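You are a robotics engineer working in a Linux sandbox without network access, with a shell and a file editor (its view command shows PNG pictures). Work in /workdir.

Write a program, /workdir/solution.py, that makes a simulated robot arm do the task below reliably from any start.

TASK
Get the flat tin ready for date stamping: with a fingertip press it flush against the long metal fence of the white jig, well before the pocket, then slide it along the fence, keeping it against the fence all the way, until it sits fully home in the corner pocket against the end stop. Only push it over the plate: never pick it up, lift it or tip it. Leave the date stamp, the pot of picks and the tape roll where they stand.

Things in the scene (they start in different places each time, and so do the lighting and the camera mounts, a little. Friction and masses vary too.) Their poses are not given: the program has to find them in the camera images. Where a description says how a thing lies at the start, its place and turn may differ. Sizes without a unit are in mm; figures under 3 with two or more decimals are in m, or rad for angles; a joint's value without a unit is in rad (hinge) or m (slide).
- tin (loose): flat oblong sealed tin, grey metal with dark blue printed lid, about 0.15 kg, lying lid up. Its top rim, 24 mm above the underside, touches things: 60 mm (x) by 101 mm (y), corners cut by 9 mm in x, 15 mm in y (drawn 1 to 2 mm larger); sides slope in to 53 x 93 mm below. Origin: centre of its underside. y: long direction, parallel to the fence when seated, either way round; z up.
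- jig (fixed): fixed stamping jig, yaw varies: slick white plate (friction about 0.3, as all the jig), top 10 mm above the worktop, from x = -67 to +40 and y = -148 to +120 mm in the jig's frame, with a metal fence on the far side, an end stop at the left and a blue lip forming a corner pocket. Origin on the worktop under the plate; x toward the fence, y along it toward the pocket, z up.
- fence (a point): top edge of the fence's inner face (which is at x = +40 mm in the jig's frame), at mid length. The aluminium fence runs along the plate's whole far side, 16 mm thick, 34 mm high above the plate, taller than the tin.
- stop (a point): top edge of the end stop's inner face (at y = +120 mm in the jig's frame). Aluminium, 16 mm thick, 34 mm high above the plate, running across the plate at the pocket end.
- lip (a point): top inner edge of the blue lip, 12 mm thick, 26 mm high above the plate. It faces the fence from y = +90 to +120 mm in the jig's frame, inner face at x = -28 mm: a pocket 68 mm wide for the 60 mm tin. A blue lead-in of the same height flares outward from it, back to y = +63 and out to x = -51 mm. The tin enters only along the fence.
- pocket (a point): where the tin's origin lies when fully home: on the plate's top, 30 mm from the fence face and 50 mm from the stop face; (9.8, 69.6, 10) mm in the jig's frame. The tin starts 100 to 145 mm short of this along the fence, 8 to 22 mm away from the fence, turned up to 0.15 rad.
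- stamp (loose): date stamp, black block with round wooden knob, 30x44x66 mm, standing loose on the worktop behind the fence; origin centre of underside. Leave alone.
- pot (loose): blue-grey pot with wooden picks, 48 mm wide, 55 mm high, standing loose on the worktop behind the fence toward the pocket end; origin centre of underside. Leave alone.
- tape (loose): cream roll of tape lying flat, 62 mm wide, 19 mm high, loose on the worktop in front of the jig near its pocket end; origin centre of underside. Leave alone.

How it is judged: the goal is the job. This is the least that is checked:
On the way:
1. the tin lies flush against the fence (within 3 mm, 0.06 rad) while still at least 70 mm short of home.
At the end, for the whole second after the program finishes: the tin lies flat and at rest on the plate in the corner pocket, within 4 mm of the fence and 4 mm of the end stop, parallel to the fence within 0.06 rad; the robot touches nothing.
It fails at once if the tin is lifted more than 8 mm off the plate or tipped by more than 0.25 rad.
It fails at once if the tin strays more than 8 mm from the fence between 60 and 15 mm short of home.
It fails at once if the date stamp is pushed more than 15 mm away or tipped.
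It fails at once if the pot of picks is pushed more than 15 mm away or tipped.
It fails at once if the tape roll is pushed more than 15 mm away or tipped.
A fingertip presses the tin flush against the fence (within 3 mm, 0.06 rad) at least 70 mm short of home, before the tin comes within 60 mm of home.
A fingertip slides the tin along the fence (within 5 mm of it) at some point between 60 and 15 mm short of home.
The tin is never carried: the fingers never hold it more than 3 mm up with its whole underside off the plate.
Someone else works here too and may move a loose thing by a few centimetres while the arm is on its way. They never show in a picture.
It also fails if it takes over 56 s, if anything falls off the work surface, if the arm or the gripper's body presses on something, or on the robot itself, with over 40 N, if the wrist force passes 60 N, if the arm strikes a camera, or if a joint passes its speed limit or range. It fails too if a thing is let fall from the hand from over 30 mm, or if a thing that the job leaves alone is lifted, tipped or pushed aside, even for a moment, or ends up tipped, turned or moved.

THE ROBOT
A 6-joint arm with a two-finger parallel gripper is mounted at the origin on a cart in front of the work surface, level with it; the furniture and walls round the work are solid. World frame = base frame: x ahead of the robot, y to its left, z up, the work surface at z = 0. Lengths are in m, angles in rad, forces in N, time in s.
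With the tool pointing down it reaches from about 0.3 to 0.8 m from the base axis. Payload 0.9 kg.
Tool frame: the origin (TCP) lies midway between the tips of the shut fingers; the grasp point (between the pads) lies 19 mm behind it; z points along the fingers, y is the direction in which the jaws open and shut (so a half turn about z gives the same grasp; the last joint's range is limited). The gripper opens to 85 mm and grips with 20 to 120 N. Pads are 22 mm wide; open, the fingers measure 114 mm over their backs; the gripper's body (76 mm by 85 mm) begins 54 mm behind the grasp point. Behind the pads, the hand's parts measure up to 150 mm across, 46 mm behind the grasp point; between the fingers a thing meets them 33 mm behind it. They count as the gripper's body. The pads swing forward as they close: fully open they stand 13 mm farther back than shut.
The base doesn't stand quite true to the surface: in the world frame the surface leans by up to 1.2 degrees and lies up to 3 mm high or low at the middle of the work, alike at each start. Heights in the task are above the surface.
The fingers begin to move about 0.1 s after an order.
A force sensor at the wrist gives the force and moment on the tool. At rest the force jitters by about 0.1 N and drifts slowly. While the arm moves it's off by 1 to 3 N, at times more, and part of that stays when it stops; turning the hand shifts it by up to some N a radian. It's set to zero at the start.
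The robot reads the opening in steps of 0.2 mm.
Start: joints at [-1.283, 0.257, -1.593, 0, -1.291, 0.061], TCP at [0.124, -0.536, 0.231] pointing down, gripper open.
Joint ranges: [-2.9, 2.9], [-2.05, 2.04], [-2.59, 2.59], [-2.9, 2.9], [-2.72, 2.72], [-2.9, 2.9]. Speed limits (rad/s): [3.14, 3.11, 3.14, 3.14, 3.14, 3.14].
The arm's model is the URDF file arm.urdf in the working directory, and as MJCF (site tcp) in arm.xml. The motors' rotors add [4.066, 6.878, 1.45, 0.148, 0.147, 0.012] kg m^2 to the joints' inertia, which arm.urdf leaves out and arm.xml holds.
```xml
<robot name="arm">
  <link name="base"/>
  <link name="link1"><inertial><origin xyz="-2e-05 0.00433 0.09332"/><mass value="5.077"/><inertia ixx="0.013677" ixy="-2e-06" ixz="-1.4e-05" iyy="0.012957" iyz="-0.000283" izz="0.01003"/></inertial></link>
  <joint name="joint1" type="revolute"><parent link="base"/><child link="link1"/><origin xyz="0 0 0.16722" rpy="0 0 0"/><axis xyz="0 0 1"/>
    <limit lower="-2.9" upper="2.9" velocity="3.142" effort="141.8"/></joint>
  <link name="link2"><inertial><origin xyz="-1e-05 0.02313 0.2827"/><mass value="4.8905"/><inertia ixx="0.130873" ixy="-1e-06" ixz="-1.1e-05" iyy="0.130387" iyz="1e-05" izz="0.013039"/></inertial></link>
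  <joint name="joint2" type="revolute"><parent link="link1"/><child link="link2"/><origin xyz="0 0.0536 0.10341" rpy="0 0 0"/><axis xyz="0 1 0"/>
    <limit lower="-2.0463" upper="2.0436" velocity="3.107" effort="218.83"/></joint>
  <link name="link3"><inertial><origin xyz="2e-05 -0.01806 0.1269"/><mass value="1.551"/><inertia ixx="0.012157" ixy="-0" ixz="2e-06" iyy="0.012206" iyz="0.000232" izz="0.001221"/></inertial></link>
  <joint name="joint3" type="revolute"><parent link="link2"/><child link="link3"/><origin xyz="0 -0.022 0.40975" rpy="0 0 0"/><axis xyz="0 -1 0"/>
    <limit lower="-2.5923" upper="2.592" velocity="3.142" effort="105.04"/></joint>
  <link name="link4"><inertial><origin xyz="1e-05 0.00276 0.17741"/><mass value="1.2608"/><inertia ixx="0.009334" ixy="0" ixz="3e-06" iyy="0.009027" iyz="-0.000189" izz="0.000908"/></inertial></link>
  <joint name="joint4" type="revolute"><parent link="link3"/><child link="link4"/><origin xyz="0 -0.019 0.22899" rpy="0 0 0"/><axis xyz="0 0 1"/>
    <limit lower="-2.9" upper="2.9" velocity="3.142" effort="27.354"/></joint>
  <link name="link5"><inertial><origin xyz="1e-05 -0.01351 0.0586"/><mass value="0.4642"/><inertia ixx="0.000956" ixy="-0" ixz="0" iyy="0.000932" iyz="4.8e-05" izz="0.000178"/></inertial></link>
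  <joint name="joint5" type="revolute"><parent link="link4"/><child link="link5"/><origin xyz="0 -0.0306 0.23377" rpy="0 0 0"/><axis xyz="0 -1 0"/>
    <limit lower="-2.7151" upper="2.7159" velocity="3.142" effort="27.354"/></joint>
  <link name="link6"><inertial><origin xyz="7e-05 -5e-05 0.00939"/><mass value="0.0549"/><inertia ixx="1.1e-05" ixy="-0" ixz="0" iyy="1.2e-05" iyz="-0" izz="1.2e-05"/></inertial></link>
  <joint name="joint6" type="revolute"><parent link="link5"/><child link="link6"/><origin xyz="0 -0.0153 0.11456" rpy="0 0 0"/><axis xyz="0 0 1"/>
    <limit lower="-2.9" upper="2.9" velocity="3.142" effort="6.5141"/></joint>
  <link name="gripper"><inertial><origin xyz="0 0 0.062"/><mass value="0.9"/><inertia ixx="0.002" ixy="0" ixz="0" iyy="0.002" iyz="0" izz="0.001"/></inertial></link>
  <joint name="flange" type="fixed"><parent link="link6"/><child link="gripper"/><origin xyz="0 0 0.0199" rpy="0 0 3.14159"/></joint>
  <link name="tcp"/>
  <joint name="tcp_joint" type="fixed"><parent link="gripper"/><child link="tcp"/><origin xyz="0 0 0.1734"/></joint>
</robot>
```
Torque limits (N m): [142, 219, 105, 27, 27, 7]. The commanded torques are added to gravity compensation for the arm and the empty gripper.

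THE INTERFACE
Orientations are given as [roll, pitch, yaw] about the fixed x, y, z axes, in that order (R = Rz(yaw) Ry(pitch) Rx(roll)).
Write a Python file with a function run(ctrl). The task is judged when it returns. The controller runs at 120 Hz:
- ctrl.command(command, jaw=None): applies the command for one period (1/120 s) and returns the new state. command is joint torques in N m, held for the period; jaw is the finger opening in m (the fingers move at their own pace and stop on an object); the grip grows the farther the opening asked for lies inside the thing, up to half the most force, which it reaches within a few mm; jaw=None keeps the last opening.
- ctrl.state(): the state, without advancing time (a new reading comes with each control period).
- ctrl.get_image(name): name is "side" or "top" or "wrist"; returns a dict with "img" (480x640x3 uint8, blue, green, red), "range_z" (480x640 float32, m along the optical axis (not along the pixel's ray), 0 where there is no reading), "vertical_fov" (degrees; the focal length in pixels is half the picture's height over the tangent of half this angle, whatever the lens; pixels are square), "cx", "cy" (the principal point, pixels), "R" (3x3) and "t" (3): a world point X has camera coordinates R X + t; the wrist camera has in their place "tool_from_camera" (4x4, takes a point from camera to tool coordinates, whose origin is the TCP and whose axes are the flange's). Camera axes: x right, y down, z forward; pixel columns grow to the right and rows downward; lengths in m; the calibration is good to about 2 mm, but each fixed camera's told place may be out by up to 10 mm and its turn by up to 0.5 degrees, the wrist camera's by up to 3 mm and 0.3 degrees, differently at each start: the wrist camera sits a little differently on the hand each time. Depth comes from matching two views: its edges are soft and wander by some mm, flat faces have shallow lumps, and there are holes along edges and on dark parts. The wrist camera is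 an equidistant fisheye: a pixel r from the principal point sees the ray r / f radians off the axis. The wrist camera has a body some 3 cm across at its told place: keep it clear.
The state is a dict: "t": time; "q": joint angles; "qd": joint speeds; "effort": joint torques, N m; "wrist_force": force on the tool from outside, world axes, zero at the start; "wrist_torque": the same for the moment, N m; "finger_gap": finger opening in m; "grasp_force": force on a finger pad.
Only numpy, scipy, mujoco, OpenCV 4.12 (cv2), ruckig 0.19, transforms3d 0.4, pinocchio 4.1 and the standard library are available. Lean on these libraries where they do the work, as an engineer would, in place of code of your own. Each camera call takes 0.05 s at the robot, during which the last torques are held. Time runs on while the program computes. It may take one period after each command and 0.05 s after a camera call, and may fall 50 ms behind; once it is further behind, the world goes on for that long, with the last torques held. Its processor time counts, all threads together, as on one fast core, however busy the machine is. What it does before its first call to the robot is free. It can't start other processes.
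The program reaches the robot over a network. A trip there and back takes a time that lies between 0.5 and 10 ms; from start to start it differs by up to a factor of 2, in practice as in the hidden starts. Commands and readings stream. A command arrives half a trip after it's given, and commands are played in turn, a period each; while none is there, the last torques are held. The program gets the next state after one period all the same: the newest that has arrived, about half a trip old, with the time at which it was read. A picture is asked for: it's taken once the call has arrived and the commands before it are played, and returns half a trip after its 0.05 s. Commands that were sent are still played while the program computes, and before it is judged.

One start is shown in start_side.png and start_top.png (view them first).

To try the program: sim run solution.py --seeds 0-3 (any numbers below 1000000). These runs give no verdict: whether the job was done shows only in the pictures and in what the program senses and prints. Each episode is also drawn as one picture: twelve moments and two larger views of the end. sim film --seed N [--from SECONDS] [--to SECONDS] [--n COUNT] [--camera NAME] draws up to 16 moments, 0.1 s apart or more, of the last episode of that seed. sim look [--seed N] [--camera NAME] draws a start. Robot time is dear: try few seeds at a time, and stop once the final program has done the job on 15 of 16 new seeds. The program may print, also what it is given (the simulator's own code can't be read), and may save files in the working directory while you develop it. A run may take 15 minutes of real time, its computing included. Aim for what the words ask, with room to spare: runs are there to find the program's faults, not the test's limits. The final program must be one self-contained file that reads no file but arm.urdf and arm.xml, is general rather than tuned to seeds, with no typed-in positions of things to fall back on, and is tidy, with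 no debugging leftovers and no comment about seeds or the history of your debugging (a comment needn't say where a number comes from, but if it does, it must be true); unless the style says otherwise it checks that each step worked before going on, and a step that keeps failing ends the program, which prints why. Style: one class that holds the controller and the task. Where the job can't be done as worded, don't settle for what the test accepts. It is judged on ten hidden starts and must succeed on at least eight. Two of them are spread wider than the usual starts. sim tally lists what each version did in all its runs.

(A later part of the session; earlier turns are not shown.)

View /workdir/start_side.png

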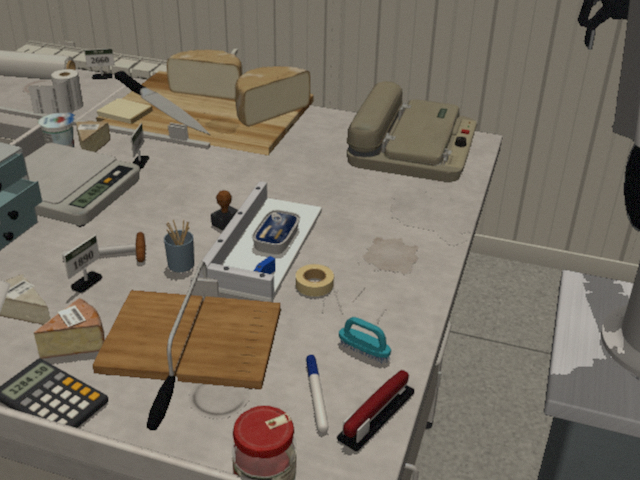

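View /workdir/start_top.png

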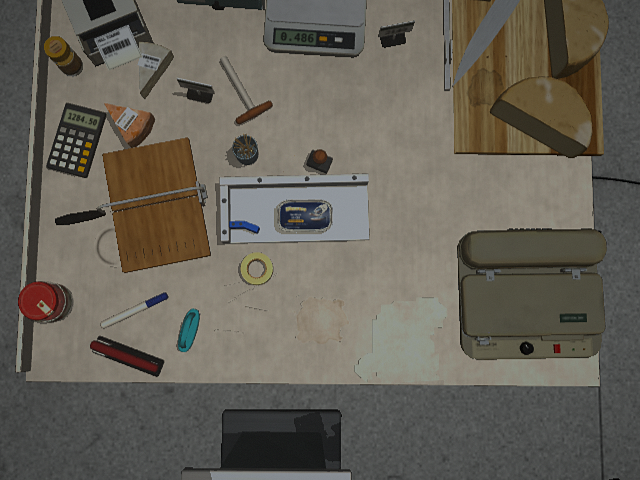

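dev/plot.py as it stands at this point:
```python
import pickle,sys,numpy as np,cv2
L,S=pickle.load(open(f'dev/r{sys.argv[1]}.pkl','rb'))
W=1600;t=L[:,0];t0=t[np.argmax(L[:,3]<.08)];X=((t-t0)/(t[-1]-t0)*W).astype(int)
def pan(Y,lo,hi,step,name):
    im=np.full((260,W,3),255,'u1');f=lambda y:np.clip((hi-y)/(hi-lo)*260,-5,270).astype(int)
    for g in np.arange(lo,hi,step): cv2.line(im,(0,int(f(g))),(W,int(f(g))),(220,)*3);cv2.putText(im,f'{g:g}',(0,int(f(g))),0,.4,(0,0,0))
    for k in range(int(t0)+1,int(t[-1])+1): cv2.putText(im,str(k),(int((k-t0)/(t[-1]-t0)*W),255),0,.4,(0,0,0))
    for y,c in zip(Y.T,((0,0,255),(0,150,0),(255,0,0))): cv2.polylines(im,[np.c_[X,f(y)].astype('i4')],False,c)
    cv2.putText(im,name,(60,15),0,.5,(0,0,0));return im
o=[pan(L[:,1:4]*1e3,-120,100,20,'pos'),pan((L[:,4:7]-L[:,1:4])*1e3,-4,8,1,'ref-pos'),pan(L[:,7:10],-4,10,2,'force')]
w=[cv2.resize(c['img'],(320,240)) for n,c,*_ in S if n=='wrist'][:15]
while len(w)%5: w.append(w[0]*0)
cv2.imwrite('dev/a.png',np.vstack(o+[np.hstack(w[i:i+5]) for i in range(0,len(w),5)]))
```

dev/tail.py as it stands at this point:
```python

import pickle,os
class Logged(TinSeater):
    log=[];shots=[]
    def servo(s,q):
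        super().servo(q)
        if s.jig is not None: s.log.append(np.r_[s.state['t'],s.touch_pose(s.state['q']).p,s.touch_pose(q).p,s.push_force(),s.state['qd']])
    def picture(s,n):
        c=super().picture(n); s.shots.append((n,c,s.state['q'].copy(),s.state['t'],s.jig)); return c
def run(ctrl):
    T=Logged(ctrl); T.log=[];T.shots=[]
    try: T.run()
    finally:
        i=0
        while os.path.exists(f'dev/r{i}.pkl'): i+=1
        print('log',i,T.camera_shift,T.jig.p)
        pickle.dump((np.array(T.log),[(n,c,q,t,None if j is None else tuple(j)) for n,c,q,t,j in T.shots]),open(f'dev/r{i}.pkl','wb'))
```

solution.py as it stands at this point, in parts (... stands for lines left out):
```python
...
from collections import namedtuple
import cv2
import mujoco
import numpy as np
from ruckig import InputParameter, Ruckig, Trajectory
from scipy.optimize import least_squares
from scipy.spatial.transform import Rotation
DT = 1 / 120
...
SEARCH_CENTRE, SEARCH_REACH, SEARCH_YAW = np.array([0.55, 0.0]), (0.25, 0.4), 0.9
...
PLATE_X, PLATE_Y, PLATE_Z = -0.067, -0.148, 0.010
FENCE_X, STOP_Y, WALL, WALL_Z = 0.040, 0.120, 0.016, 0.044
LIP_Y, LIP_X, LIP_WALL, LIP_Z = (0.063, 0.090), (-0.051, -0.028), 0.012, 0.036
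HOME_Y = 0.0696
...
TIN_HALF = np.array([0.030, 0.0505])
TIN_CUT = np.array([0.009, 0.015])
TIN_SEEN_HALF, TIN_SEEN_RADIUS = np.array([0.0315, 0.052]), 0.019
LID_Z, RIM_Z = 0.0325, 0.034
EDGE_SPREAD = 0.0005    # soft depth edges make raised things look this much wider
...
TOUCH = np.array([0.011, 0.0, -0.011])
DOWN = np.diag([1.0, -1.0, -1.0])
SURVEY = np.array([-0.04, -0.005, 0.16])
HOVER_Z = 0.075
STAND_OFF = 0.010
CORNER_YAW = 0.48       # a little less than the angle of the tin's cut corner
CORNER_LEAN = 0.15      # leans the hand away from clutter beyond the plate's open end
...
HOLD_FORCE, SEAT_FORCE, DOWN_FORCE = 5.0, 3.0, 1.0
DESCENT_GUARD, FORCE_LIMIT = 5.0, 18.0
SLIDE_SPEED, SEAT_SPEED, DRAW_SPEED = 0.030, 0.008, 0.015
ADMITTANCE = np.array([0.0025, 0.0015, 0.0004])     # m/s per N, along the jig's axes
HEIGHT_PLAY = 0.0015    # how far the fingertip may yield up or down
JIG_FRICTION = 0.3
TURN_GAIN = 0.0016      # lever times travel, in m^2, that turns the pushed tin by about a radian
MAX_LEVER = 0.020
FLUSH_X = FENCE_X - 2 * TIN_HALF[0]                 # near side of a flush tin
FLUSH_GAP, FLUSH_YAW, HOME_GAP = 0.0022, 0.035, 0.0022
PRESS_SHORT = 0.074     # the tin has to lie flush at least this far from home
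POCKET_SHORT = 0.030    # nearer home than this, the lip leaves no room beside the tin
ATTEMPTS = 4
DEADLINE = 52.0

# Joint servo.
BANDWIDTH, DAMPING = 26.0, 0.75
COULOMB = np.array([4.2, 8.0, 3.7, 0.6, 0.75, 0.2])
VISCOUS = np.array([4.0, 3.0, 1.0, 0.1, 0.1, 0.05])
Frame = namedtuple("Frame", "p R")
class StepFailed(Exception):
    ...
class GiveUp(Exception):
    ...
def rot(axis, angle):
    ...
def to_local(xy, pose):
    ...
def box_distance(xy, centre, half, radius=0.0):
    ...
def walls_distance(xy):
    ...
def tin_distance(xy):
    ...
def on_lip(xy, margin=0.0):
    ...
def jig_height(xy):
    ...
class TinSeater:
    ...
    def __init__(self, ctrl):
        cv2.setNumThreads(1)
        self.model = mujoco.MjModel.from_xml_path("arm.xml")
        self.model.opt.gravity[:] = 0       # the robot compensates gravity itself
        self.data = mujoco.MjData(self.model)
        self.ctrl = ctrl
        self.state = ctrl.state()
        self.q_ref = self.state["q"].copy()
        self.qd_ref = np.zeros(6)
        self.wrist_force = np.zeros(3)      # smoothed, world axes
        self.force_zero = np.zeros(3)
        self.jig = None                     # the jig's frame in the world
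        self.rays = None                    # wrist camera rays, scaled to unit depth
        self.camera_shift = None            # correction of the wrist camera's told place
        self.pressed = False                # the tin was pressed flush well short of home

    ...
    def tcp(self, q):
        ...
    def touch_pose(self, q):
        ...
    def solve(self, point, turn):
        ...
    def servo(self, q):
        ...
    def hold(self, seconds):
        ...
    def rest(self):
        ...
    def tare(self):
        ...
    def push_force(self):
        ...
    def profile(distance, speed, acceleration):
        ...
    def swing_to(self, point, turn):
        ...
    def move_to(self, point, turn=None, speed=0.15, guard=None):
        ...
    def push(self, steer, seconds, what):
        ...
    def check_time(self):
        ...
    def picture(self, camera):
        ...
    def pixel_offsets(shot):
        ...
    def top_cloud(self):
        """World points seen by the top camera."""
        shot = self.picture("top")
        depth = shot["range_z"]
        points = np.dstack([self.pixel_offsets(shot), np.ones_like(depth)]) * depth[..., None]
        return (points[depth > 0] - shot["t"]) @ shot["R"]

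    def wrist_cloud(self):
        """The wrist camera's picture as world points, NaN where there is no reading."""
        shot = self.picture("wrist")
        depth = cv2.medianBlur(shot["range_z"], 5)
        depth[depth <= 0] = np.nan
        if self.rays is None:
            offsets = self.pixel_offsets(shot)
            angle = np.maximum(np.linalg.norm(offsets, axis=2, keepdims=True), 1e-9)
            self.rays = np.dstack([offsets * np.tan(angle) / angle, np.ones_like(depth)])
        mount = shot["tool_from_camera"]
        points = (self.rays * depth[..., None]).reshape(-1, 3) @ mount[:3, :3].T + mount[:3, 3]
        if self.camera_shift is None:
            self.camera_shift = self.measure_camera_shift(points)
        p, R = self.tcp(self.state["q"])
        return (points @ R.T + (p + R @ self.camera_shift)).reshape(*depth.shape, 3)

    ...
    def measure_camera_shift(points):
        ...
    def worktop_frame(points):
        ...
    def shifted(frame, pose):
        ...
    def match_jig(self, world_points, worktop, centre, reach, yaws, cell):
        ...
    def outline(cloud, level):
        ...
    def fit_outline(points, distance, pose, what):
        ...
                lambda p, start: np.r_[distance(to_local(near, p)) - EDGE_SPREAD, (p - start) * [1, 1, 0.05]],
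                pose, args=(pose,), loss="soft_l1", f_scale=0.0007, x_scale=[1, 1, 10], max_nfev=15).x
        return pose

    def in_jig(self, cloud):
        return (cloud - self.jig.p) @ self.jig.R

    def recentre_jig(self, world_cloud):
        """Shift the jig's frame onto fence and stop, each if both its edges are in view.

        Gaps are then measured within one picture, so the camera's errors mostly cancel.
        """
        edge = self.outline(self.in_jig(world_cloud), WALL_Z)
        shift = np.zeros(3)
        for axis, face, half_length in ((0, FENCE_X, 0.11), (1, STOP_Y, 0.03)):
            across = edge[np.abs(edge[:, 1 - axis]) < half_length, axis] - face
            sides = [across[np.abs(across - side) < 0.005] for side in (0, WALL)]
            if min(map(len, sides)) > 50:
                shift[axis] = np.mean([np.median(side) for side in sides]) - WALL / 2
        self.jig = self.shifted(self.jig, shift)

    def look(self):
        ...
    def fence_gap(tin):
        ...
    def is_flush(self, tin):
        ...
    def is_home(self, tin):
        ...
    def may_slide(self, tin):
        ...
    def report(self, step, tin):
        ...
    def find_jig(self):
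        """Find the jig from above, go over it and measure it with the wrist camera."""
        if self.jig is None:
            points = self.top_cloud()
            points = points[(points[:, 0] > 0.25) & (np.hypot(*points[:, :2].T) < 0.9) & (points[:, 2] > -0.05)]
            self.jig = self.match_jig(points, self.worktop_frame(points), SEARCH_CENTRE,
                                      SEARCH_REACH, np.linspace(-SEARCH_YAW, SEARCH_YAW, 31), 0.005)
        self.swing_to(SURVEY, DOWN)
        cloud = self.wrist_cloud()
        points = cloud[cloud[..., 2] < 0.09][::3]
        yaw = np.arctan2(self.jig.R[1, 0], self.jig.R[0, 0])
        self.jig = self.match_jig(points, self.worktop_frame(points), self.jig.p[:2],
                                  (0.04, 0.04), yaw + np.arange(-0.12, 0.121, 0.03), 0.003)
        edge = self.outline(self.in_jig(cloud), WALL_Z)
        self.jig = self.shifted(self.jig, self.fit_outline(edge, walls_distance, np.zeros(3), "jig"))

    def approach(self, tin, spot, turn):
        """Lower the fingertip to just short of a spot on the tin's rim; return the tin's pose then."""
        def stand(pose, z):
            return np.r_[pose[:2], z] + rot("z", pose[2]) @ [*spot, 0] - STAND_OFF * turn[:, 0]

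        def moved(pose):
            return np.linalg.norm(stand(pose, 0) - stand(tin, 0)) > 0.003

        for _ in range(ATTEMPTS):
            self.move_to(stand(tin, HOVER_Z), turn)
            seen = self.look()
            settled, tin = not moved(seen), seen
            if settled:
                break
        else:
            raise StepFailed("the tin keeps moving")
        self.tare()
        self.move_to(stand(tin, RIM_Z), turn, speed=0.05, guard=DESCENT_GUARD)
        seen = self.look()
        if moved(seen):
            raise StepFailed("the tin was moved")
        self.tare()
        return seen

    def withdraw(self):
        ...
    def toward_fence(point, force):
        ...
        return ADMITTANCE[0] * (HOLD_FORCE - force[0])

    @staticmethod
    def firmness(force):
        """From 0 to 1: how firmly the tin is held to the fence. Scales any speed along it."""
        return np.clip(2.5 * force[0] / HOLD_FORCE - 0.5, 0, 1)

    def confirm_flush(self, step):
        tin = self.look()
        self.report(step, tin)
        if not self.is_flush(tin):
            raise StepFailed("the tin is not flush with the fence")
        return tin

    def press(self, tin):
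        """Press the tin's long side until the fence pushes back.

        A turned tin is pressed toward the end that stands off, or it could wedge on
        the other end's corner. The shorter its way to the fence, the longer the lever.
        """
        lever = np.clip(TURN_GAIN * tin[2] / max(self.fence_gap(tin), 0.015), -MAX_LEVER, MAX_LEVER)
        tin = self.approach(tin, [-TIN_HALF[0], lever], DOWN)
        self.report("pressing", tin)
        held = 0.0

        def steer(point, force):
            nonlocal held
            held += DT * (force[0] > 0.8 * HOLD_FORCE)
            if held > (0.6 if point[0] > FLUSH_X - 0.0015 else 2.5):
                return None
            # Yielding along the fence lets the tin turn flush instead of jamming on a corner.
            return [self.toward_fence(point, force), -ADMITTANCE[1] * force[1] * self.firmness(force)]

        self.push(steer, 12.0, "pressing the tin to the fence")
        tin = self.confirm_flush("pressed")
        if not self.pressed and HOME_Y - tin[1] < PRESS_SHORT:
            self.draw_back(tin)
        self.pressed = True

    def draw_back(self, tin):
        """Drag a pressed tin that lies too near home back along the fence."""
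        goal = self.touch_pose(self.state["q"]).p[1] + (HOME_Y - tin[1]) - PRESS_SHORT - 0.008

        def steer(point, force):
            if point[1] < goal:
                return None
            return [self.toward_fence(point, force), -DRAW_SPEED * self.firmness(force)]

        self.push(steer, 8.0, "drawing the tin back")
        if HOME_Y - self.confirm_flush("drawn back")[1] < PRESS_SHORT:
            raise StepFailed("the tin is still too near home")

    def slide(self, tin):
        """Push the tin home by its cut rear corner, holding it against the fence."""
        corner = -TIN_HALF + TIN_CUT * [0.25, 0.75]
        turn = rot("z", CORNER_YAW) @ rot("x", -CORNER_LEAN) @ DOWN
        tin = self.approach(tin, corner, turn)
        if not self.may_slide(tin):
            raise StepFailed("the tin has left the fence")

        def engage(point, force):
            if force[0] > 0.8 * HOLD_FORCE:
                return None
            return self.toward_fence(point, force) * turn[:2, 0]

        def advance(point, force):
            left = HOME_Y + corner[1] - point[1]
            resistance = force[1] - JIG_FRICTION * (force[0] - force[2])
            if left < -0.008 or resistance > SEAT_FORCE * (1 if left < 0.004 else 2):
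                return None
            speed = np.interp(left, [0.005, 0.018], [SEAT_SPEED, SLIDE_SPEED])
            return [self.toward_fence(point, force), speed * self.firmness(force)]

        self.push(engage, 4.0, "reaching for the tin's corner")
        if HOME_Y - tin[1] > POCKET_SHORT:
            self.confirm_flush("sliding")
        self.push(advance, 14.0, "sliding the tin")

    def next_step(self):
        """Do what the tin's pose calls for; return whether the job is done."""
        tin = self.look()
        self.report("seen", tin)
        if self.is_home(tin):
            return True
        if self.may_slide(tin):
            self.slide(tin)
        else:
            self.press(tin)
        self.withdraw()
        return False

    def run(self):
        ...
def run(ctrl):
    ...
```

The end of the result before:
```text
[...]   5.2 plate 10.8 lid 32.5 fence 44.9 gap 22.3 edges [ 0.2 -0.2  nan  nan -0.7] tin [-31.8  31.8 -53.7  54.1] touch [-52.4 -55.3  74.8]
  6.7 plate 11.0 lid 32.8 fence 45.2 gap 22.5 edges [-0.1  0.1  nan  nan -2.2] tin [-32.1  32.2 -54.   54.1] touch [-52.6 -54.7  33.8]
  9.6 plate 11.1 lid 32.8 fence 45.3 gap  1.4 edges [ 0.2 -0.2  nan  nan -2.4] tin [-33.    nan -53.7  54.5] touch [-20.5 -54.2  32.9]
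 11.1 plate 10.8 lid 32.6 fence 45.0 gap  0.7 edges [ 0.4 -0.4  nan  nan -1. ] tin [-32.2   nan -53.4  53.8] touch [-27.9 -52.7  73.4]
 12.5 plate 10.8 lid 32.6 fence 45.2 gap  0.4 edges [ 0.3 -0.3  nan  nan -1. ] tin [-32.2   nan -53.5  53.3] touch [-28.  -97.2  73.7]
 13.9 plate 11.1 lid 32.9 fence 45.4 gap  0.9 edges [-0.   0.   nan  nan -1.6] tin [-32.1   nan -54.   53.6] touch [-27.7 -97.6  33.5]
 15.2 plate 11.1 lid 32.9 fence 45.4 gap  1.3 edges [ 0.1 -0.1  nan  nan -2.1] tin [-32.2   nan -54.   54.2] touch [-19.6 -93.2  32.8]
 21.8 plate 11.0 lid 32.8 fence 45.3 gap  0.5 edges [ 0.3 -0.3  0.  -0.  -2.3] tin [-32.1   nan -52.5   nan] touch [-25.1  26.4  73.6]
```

```bash
cd /workdir; python3 - <<'E'
s=open('solution.py').read()
def rep(a,b):
    global s
    assert s.count(a)==1,a
    s=s.replace(a,b)
def between(a,b,new):
    global s
    i=s.index(a);j=s.index(b,i);s=s[:i]+new+s[j:]
rep('''        self.camera_shift = None            # correction of the wrist camera's told place
''','''        self.depth_scale = 1.0              # correction of the wrist camera's depth
        self.camera_shift = np.zeros(3)     # correction of the wrist camera's told place
''')
rep('''    def wrist_cloud(self):
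        """The wrist camera's picture as world points, NaN where there is no reading."""''','''    def wrist_cloud(self, sight_fingertips=False):
        """The wrist camera's picture as world points, NaN where there is no reading."""''')
rep('''cv2.medianBlur(shot["range_z"], 5)''','''cv2.medianBlur(shot["range_z"], 5) * self.depth_scale''')
rep("if self.camera_shift is None:","if sight_fingertips:")
rep('''    def recentre_jig(self''','''    def survey_jig(self):
        """Measure the jig's frame with the wrist camera; return the points seen."""
        cloud = self.wrist_cloud(sight_fingertips=True)
        points = cloud[cloud[..., 2] < 0.09][::3]
        yaw = np.arctan2(self.jig.R[1, 0], self.jig.R[0, 0])
        self.jig = self.match_jig(points, self.worktop_frame(points), self.jig.p[:2],
                                  (0.04, 0.04), yaw + np.arange(-0.12, 0.121, 0.03), 0.003)
        edge = self.outline(self.in_jig(cloud), WALL_Z)
        self.jig = self.shifted(self.jig, self.fit_outline(edge, walls_distance, np.zeros(3), "jig"))
        return cloud

    def plate_height(self, world_cloud):
        """Height at which the middle of the plate is seen."""
        cloud = self.in_jig(world_cloud)
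        plate = cloud[np.all(np.abs(cloud - [-0.01, -0.01, PLATE_Z]) < [0.04, 0.11, 0.005], axis=2)]
        if len(plate) < 1000:
            raise StepFailed("the plate is not in view")
        return np.median(plate[:, 2])

    def recentre_jig(self''')
rep('''go over it and measure it with the wrist camera."""''','''go over it, calibrate the wrist camera on it and measure it."""''')
between('''        self.swing_to(SURVEY, DOWN)''','''    def approach''','''        self.swing_to(SURVEY, DOWN)
        from_high = self.plate_height(self.survey_jig())
        start = self.touch_pose(self.state["q"]).p[2]
        self.move_to(np.r_[SURVEY[:2], HOVER_Z], DOWN)
        from_low = self.plate_height(self.wrist_cloud())
        # If depth reads too long, the plate seems to rise as the camera comes down.
        drop = start - self.touch_pose(self.state["q"]).p[2]
        self.depth_scale *= float(drop / (drop + from_low - from_high))
        self.move_to(SURVEY, DOWN)
        self.survey_jig()

''')
open('solution.py','w').write(s)
E
sed -i 's/T.camera_shift,T.jig.p/T.camera_shift,T.jig.p,T.depth_scale/' dev/tail.py; cat solution.py dev/tail.py > dev/logged.py; sim run dev/logged.py --seeds 200,2
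```

```text
seed 200: ran (26.75 s, 1.35 s of it while the program computed)
  peaks (forces smoothed over 0.04 s; joint_speed as a share of its limit): {'wrist_N': 6.97, 'joint_speed': 0.32}
  printed:
      6.6 s  seen: tin 18.0 mm from the fence, 116.4 mm short of home, turned 0.026 rad
      9.6 s  pressing: tin 17.7 mm from the fence, 115.9 mm short of home, turned 0.023 rad
     13.2 s  pressed: tin 0.7 mm from the fence, 116.4 mm short of home, turned 0.003 rad
     14.7 s  seen: tin 0.4 mm from the fence, 116.3 mm short of home, turned -0.000 rad
     18.9 s  sliding: tin 0.6 mm from the fence, 116.0 mm short of home, turned -0.009 rad
     25.2 s  seen: tin -0.3 mm from the fence, 0.0 mm short of home, turned -0.006 rad
    Done: the tin is home.
    log 10 [0.00067557 0.00028296 0.        ] [ 0.59387092 -0.12665249 -0.00105528] 0.9896159395566875
seed 2: ran (27.22 s, 1.36 s of it while the program computed)
  peaks (forces smoothed over 0.04 s; joint_speed as a share of its limit): {'wrist_N': 7.15, 'joint_speed': 0.32}
  printed:
      6.7 s  seen: tin 17.0 mm from the fence, 127.4 mm short of home, turned 0.149 rad
      9.7 s  pressing: tin 17.2 mm from the fence, 126.6 mm short of home, turned 0.149 rad
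     13.2 s  pressed: tin 0.8 mm from the fence, 131.0 mm short of home, turned -0.011 rad
     14.8 s  seen: tin 0.5 mm from the fence, 131.0 mm short of home, turned 0.012 rad
     18.9 s  sliding: tin 0.5 mm from the fence, 130.4 mm short of home, turned -0.003 rad
     25.7 s  seen: tin -0.1 mm from the fence, 0.5 mm short of home, turned -0.007 rad
    Done: the tin is home.
    log 11 [ 0.00362715 -0.00125537  0.        ] [ 6.24838973e-01 -8.98147171e-02  5.97177429e-04] 1.0064786613560721
seed 2 drawn, picture: /workdir/pics/film_29_2.png
seed 200 drawn, picture: /workdir/pics/film_29_200.png
2 run
```

```bash
cd /workdir; for r in 300-303 304-307; do sim run solution.py --seeds $r | grep -v drawn; done
```

```text
seed 300: ran (28.98 s, 1.95 s of it while the program computed)
  peaks (forces smoothed over 0.04 s; joint_speed as a share of its limit): {'wrist_N': 6.97, 'joint_speed': 0.32}
  printed:
      7.0 s  seen: tin 28.2 mm from the fence, 140.1 mm short of home, turned 0.046 rad
     10.1 s  pressing: tin 27.2 mm from the fence, 138.8 mm short of home, turned 0.038 rad
     14.7 s  pressed: tin 0.7 mm from the fence, 139.8 mm short of home, turned 0.001 rad
     16.2 s  seen: tin 0.4 mm from the fence, 140.0 mm short of home, turned -0.014 rad
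     20.3 s  sliding: tin 0.2 mm from the fence, 139.6 mm short of home, turned -0.013 rad
     27.4 s  seen: tin -0.2 mm from the fence, 0.2 mm short of home, turned -0.005 rad
    Done: the tin is home.
seed 301: ran (26.04 s, 1.82 s of it while the program computed)
  peaks (forces smoothed over 0.04 s; joint_speed as a share of its limit): {'wrist_N': 7.51, 'joint_speed': 0.32}
  printed:
      7.0 s  seen: tin 20.3 mm from the fence, 85.5 mm short of home, turned -0.195 rad
     10.0 s  pressing: tin 20.1 mm from the fence, 85.1 mm short of home, turned -0.198 rad
     13.9 s  pressed: tin 1.0 mm from the fence, 78.4 mm short of home, turned 0.006 rad
     15.4 s  seen: tin 0.2 mm from the fence, 78.3 mm short of home, turned -0.011 rad
     19.5 s  sliding: tin 0.5 mm from the fence, 78.1 mm short of home, turned 0.010 rad
     24.5 s  seen: tin -0.0 mm from the fence, -0.1 mm short of home, turned 0.000 rad
    Done: the tin is home.
seed 302: ran (29.33 s, 1.79 s of it while the program computed)
  peaks (forces smoothed over 0.04 s; joint_speed as a share of its limit): {'wrist_N': 7.17, 'joint_speed': 0.32}
  printed:
      6.9 s  seen: tin 27.0 mm from the fence, 141.5 mm short of home, turned 0.243 rad
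     10.0 s  pressing: tin 27.0 mm from the fence, 140.5 mm short of home, turned 0.225 rad
     14.8 s  pressed: tin 0.6 mm from the fence, 147.2 mm short of home, turned -0.009 rad
     16.4 s  seen: tin 0.3 mm from the fence, 147.2 mm short of home, turned 0.005 rad
     20.5 s  sliding: tin 0.4 mm from the fence, 146.6 mm short of home, turned -0.005 rad
     27.8 s  seen: tin -0.2 mm from the fence, 0.3 mm short of home, turned -0.006 rad
    Done: the tin is home.
seed 303: ran (27.39 s, 1.97 s of it while the program computed)
  peaks (forces smoothed over 0.04 s; joint_speed as a share of its limit): {'wrist_N': 6.94, 'joint_speed': 0.32}
  printed:
      7.2 s  seen: tin 10.8 mm from the fence, 140.3 mm short of home, turned 0.105 rad
     10.2 s  pressing: tin 11.2 mm from the fence, 139.5 mm short of home, turned 0.099 rad
     13.1 s  pressed: tin 0.8 mm from the fence, 142.6 mm short of home, turned -0.009 rad
     14.6 s  seen: tin 0.2 mm from the fence, 142.8 mm short of home, turned 0.001 rad
     18.7 s  sliding: tin 0.2 mm from the fence, 141.7 mm short of home, turned -0.010 rad
     25.9 s  seen: tin -0.3 mm from the fence, -0.2 mm short of home, turned -0.009 rad
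    Done: the tin is home.
4 run
seed 304: ran (26.9 s, 1.68 s of it while the program computed)
  peaks (forces smoothed over 0.04 s; joint_speed as a share of its limit): {'wrist_N': 6.96, 'joint_speed': 0.32}
  printed:
      7.0 s  seen: tin 19.8 mm from the fence, 110.1 mm short of home, turned -0.162 rad
     10.0 s  pressing: tin 19.9 mm from the fence, 109.0 mm short of home, turned -0.152 rad
     13.8 s  pressed: tin 0.7 mm from the fence, 104.3 mm short of home, turned -0.002 rad
     15.3 s  seen: tin 0.3 mm from the fence, 104.3 mm short of home, turned -0.006 rad
     19.4 s  sliding: tin 0.5 mm from the fence, 103.9 mm short of home, turned -0.006 rad
     25.4 s  seen: tin -0.1 mm from the fence, 0.5 mm short of home, turned -0.003 rad
    Done: the tin is home.
seed 305: ran (27.74 s, 1.93 s of it while the program computed)
  peaks (forces smoothed over 0.04 s; joint_speed as a share of its limit): {'wrist_N': 7.49, 'joint_speed': 0.32}
  printed:
      7.2 s  seen: tin 22.2 mm from the fence, 117.1 mm short of home, turned 0.017 rad
     10.3 s  pressing: tin 21.5 mm from the fence, 116.6 mm short of home, turned 0.003 rad
     14.2 s  pressed: tin 1.0 mm from the fence, 116.6 mm short of home, turned -0.002 rad
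     15.7 s  seen: tin 0.6 mm from the fence, 116.7 mm short of home, turned -0.005 rad
     19.8 s  sliding: tin 0.7 mm from the fence, 116.5 mm short of home, turned -0.002 rad
     26.2 s  seen: tin -0.3 mm from the fence, 0.5 mm short of home, turned -0.011 rad
    Done: the tin is home.
seed 306: ran (24.68 s, 1.22 s of it while the program computed)
  peaks (forces smoothed over 0.04 s; joint_speed as a share of its limit): {'wrist_N': 21.7, 'joint_speed': 0.32}
  printed:
      6.3 s  seen: tin 4.8 mm from the fence, 12.2 mm short of home, turned -0.026 rad
      8.7 s  step failed: the fingertip met something on its way
     10.9 s  seen: tin 4.8 mm from the fence, 11.5 mm short of home, turned -0.031 rad
     13.3 s  step failed: the fingertip met something on its way
     15.4 s  seen: tin 4.9 mm from the fence, 11.7 mm short of home, turned -0.040 rad
     17.8 s  step failed: the fingertip met something on its way
     20.0 s  seen: tin 4.5 mm from the fence, 12.0 mm short of home, turned -0.045 rad
     22.4 s  step failed: the fingertip met something on its way
    Gave up: steps keep failing, last because the fingertip met something on its way.
seed 307: ran (27.07 s, 1.4 s of it while the program computed)
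  peaks (forces smoothed over 0.04 s; joint_speed as a share of its limit): {'wrist_N': 8.12, 'joint_speed': 0.32}
  printed:
      6.5 s  seen: tin 33.5 mm from the fence, 98.9 mm short of home, turned 0.053 rad
      9.4 s  pressing: tin 32.8 mm from the fence, 98.2 mm short of home, turned 0.058 rad
     14.2 s  pressed: tin 0.8 mm from the fence, 99.6 mm short of home, turned -0.001 rad
     15.8 s  seen: tin 0.2 mm from the fence, 100.9 mm short of home, turned -0.001 rad
     19.9 s  sliding: tin 0.3 mm from the fence, 100.2 mm short of home, turned 0.003 rad
     25.5 s  seen: tin -0.3 mm from the fence, 0.1 mm short of home, turned -0.001 rad
    Done: the tin is home.
4 run
```

```bash
cd /workdir; ls pics | grep 306; sim film --seed 306 --from 0 --to 9 --n 16 --camera top; sim look --seed 306 --camera top; cp pics/film_*_306.png dev/a.png; cp pics/part_*_306.png dev/b.png
```

View /workdir/dev/a.png

View /workdir/dev/b.png

```text
film_37_306.png
picture: /workdir/pics/part_1_306.png
picture: /workdir/pics/look_10.png
```

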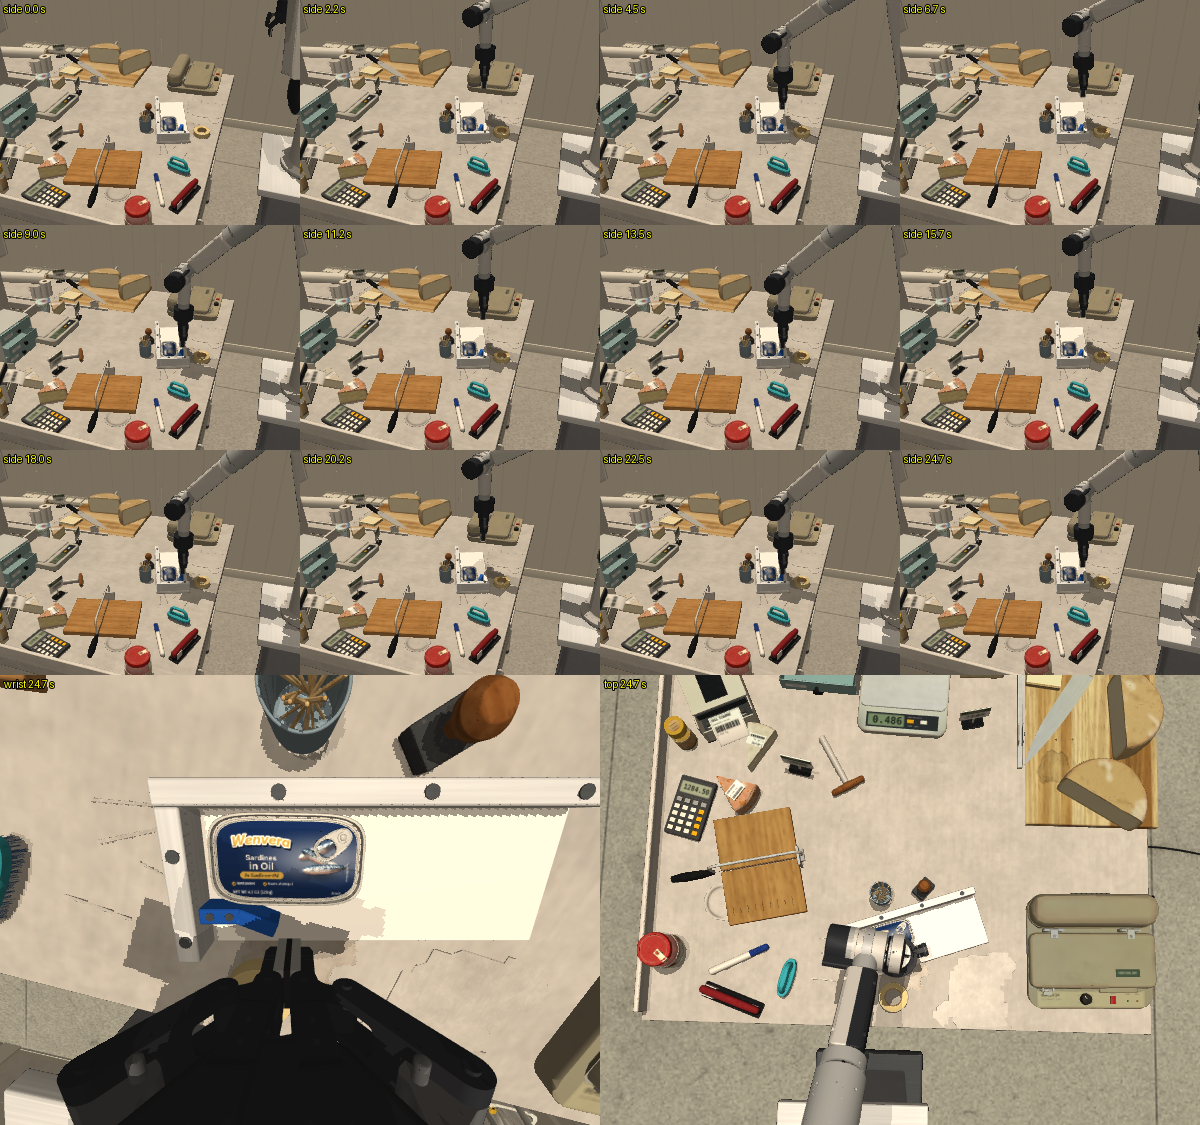

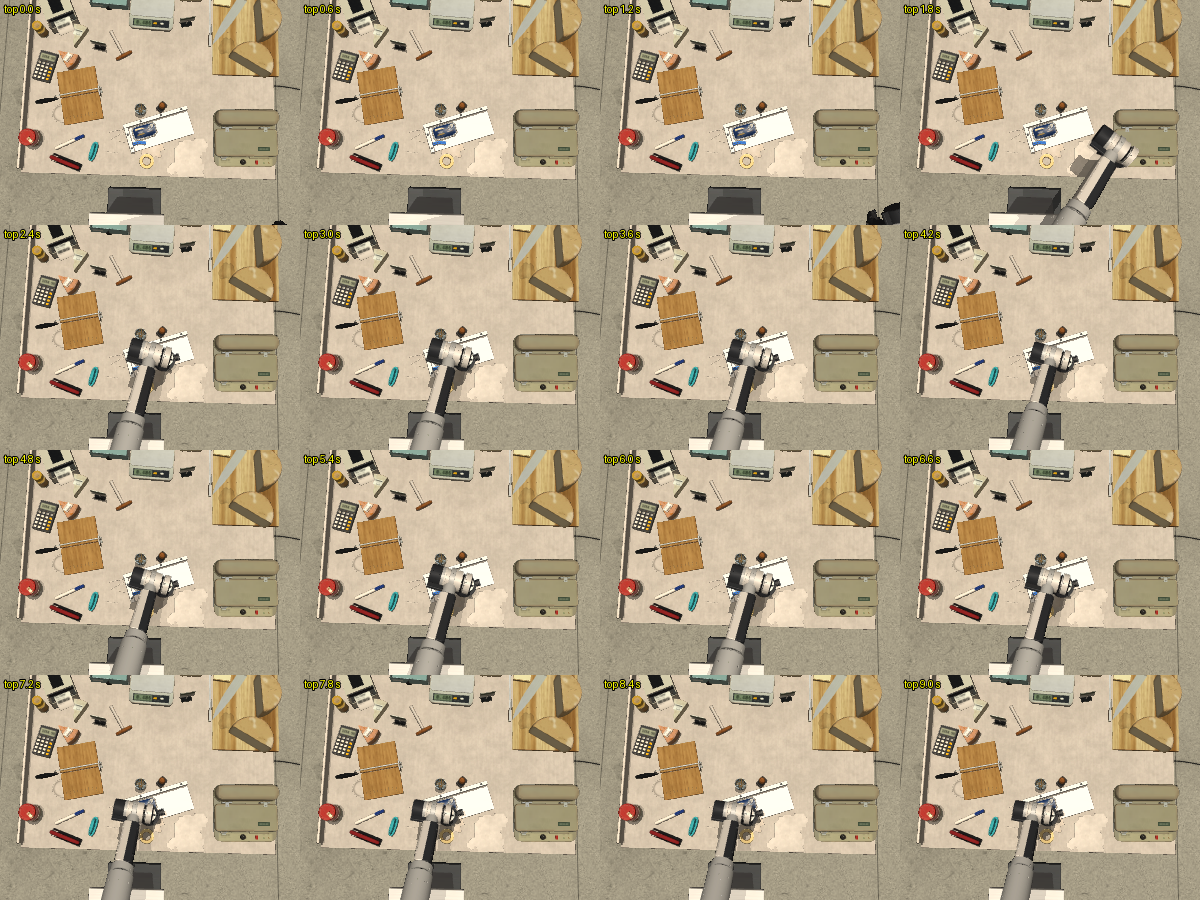

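```bash
cd /workdir; python3 - <<'E'
s=open('solution.py').read()
def rep(a,b):
    global s
    assert s.count(a)==1,a
    s=s.replace(a,b)
rep('''[-TIN_HALF[0], lever], DOWN)''','''[-TIN_HALF[0], min(lever, CLEAR_OF_LIP_Y - tin[1])], DOWN)''')
rep('''MAX_LEVER = 0.020
''','''MAX_LEVER = 0.020
CLEAR_OF_LIP_Y = LIP_Y[0] - 0.018                   # farthest the fingertip fits beside the tin
''')
rep('''        tin = self.confirm_flush("pressed")
        if not self.pressed and HOME_Y - tin[1] < PRESS_SHORT:
            self.draw_back(tin)
        self.pressed = True
''','''        tin = self.look()
        if not self.pressed and HOME_Y - tin[1] < PRESS_SHORT:
            tin = self.draw_back(tin)
        self.confirm_flush("pressed", tin)
        self.pressed = True
''')
rep('''    def confirm_flush(self, step):
        tin = self.look()
''','''    def confirm_flush(self, step, tin):
''')
rep('''            raise StepFailed("the tin is not flush with the fence")
        return tin
''','''            raise StepFailed("the tin is not flush with the fence")
''')
rep('''back along the fence."""
''','''back along the fence; return its new pose."""
        self.report("drawing back", tin)
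''')
rep('''        self.push(steer, 8.0, "drawing the tin back")
        if HOME_Y - self.confirm_flush("drawn back")[1] < PRESS_SHORT:
            raise StepFailed("the tin is still too near home")
''','''        self.push(steer, 10.0, "drawing the tin back")
        tin = self.look()
        if HOME_Y - tin[1] < PRESS_SHORT:
            raise StepFailed("the tin is still too near home")
        return tin
''')
rep('self.confirm_flush("sliding")','self.confirm_flush("sliding", self.look())')
rep("# nearer home than this, the lip leaves no room beside the tin","# nearer home than this, a pressed tin is only pushed by its corner")
open('solution.py','w').write(s)
E
cat solution.py dev/tail.py > dev/logged.py; sim run dev/logged.py --seeds 306; python3 dev/plot.py 12
```

View /workdir/dev/a.png

```text
seed 306: ran (34.47 s, 1.27 s of it while the program computed)
  peaks (forces smoothed over 0.04 s; joint_speed as a share of its limit): {'wrist_N': 8.15, 'joint_speed': 0.32}
  printed:
      6.3 s  seen: tin 4.8 mm from the fence, 12.2 mm short of home, turned -0.026 rad
      9.2 s  step failed: the tin is not fully in view
     11.8 s  seen: tin 4.7 mm from the fence, 11.9 mm short of home, turned -0.041 rad
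     14.9 s  pressing: tin 5.9 mm from the fence, 13.3 mm short of home, turned -0.003 rad
     17.3 s  drawing back: tin 1.1 mm from the fence, 12.2 mm short of home, turned 0.019 rad
     22.3 s  pressed: tin 0.8 mm from the fence, 81.8 mm short of home, turned 0.002 rad
     23.9 s  seen: tin 0.4 mm from the fence, 82.1 mm short of home, turned -0.003 rad
     28.0 s  sliding: tin 0.6 mm from the fence, 81.8 mm short of home, turned 0.001 rad
     32.9 s  seen: tin -0.0 mm from the fence, 0.6 mm short of home, turned 0.000 rad
    Done: the tin is home.
    log 12 [ 0.0025337  -0.00142154  0.        ] [ 0.5146845  -0.1209524  -0.00196422] 0.9952701011670909
seed 306 drawn, picture: /workdir/pics/film_38_306.png
1 run
```

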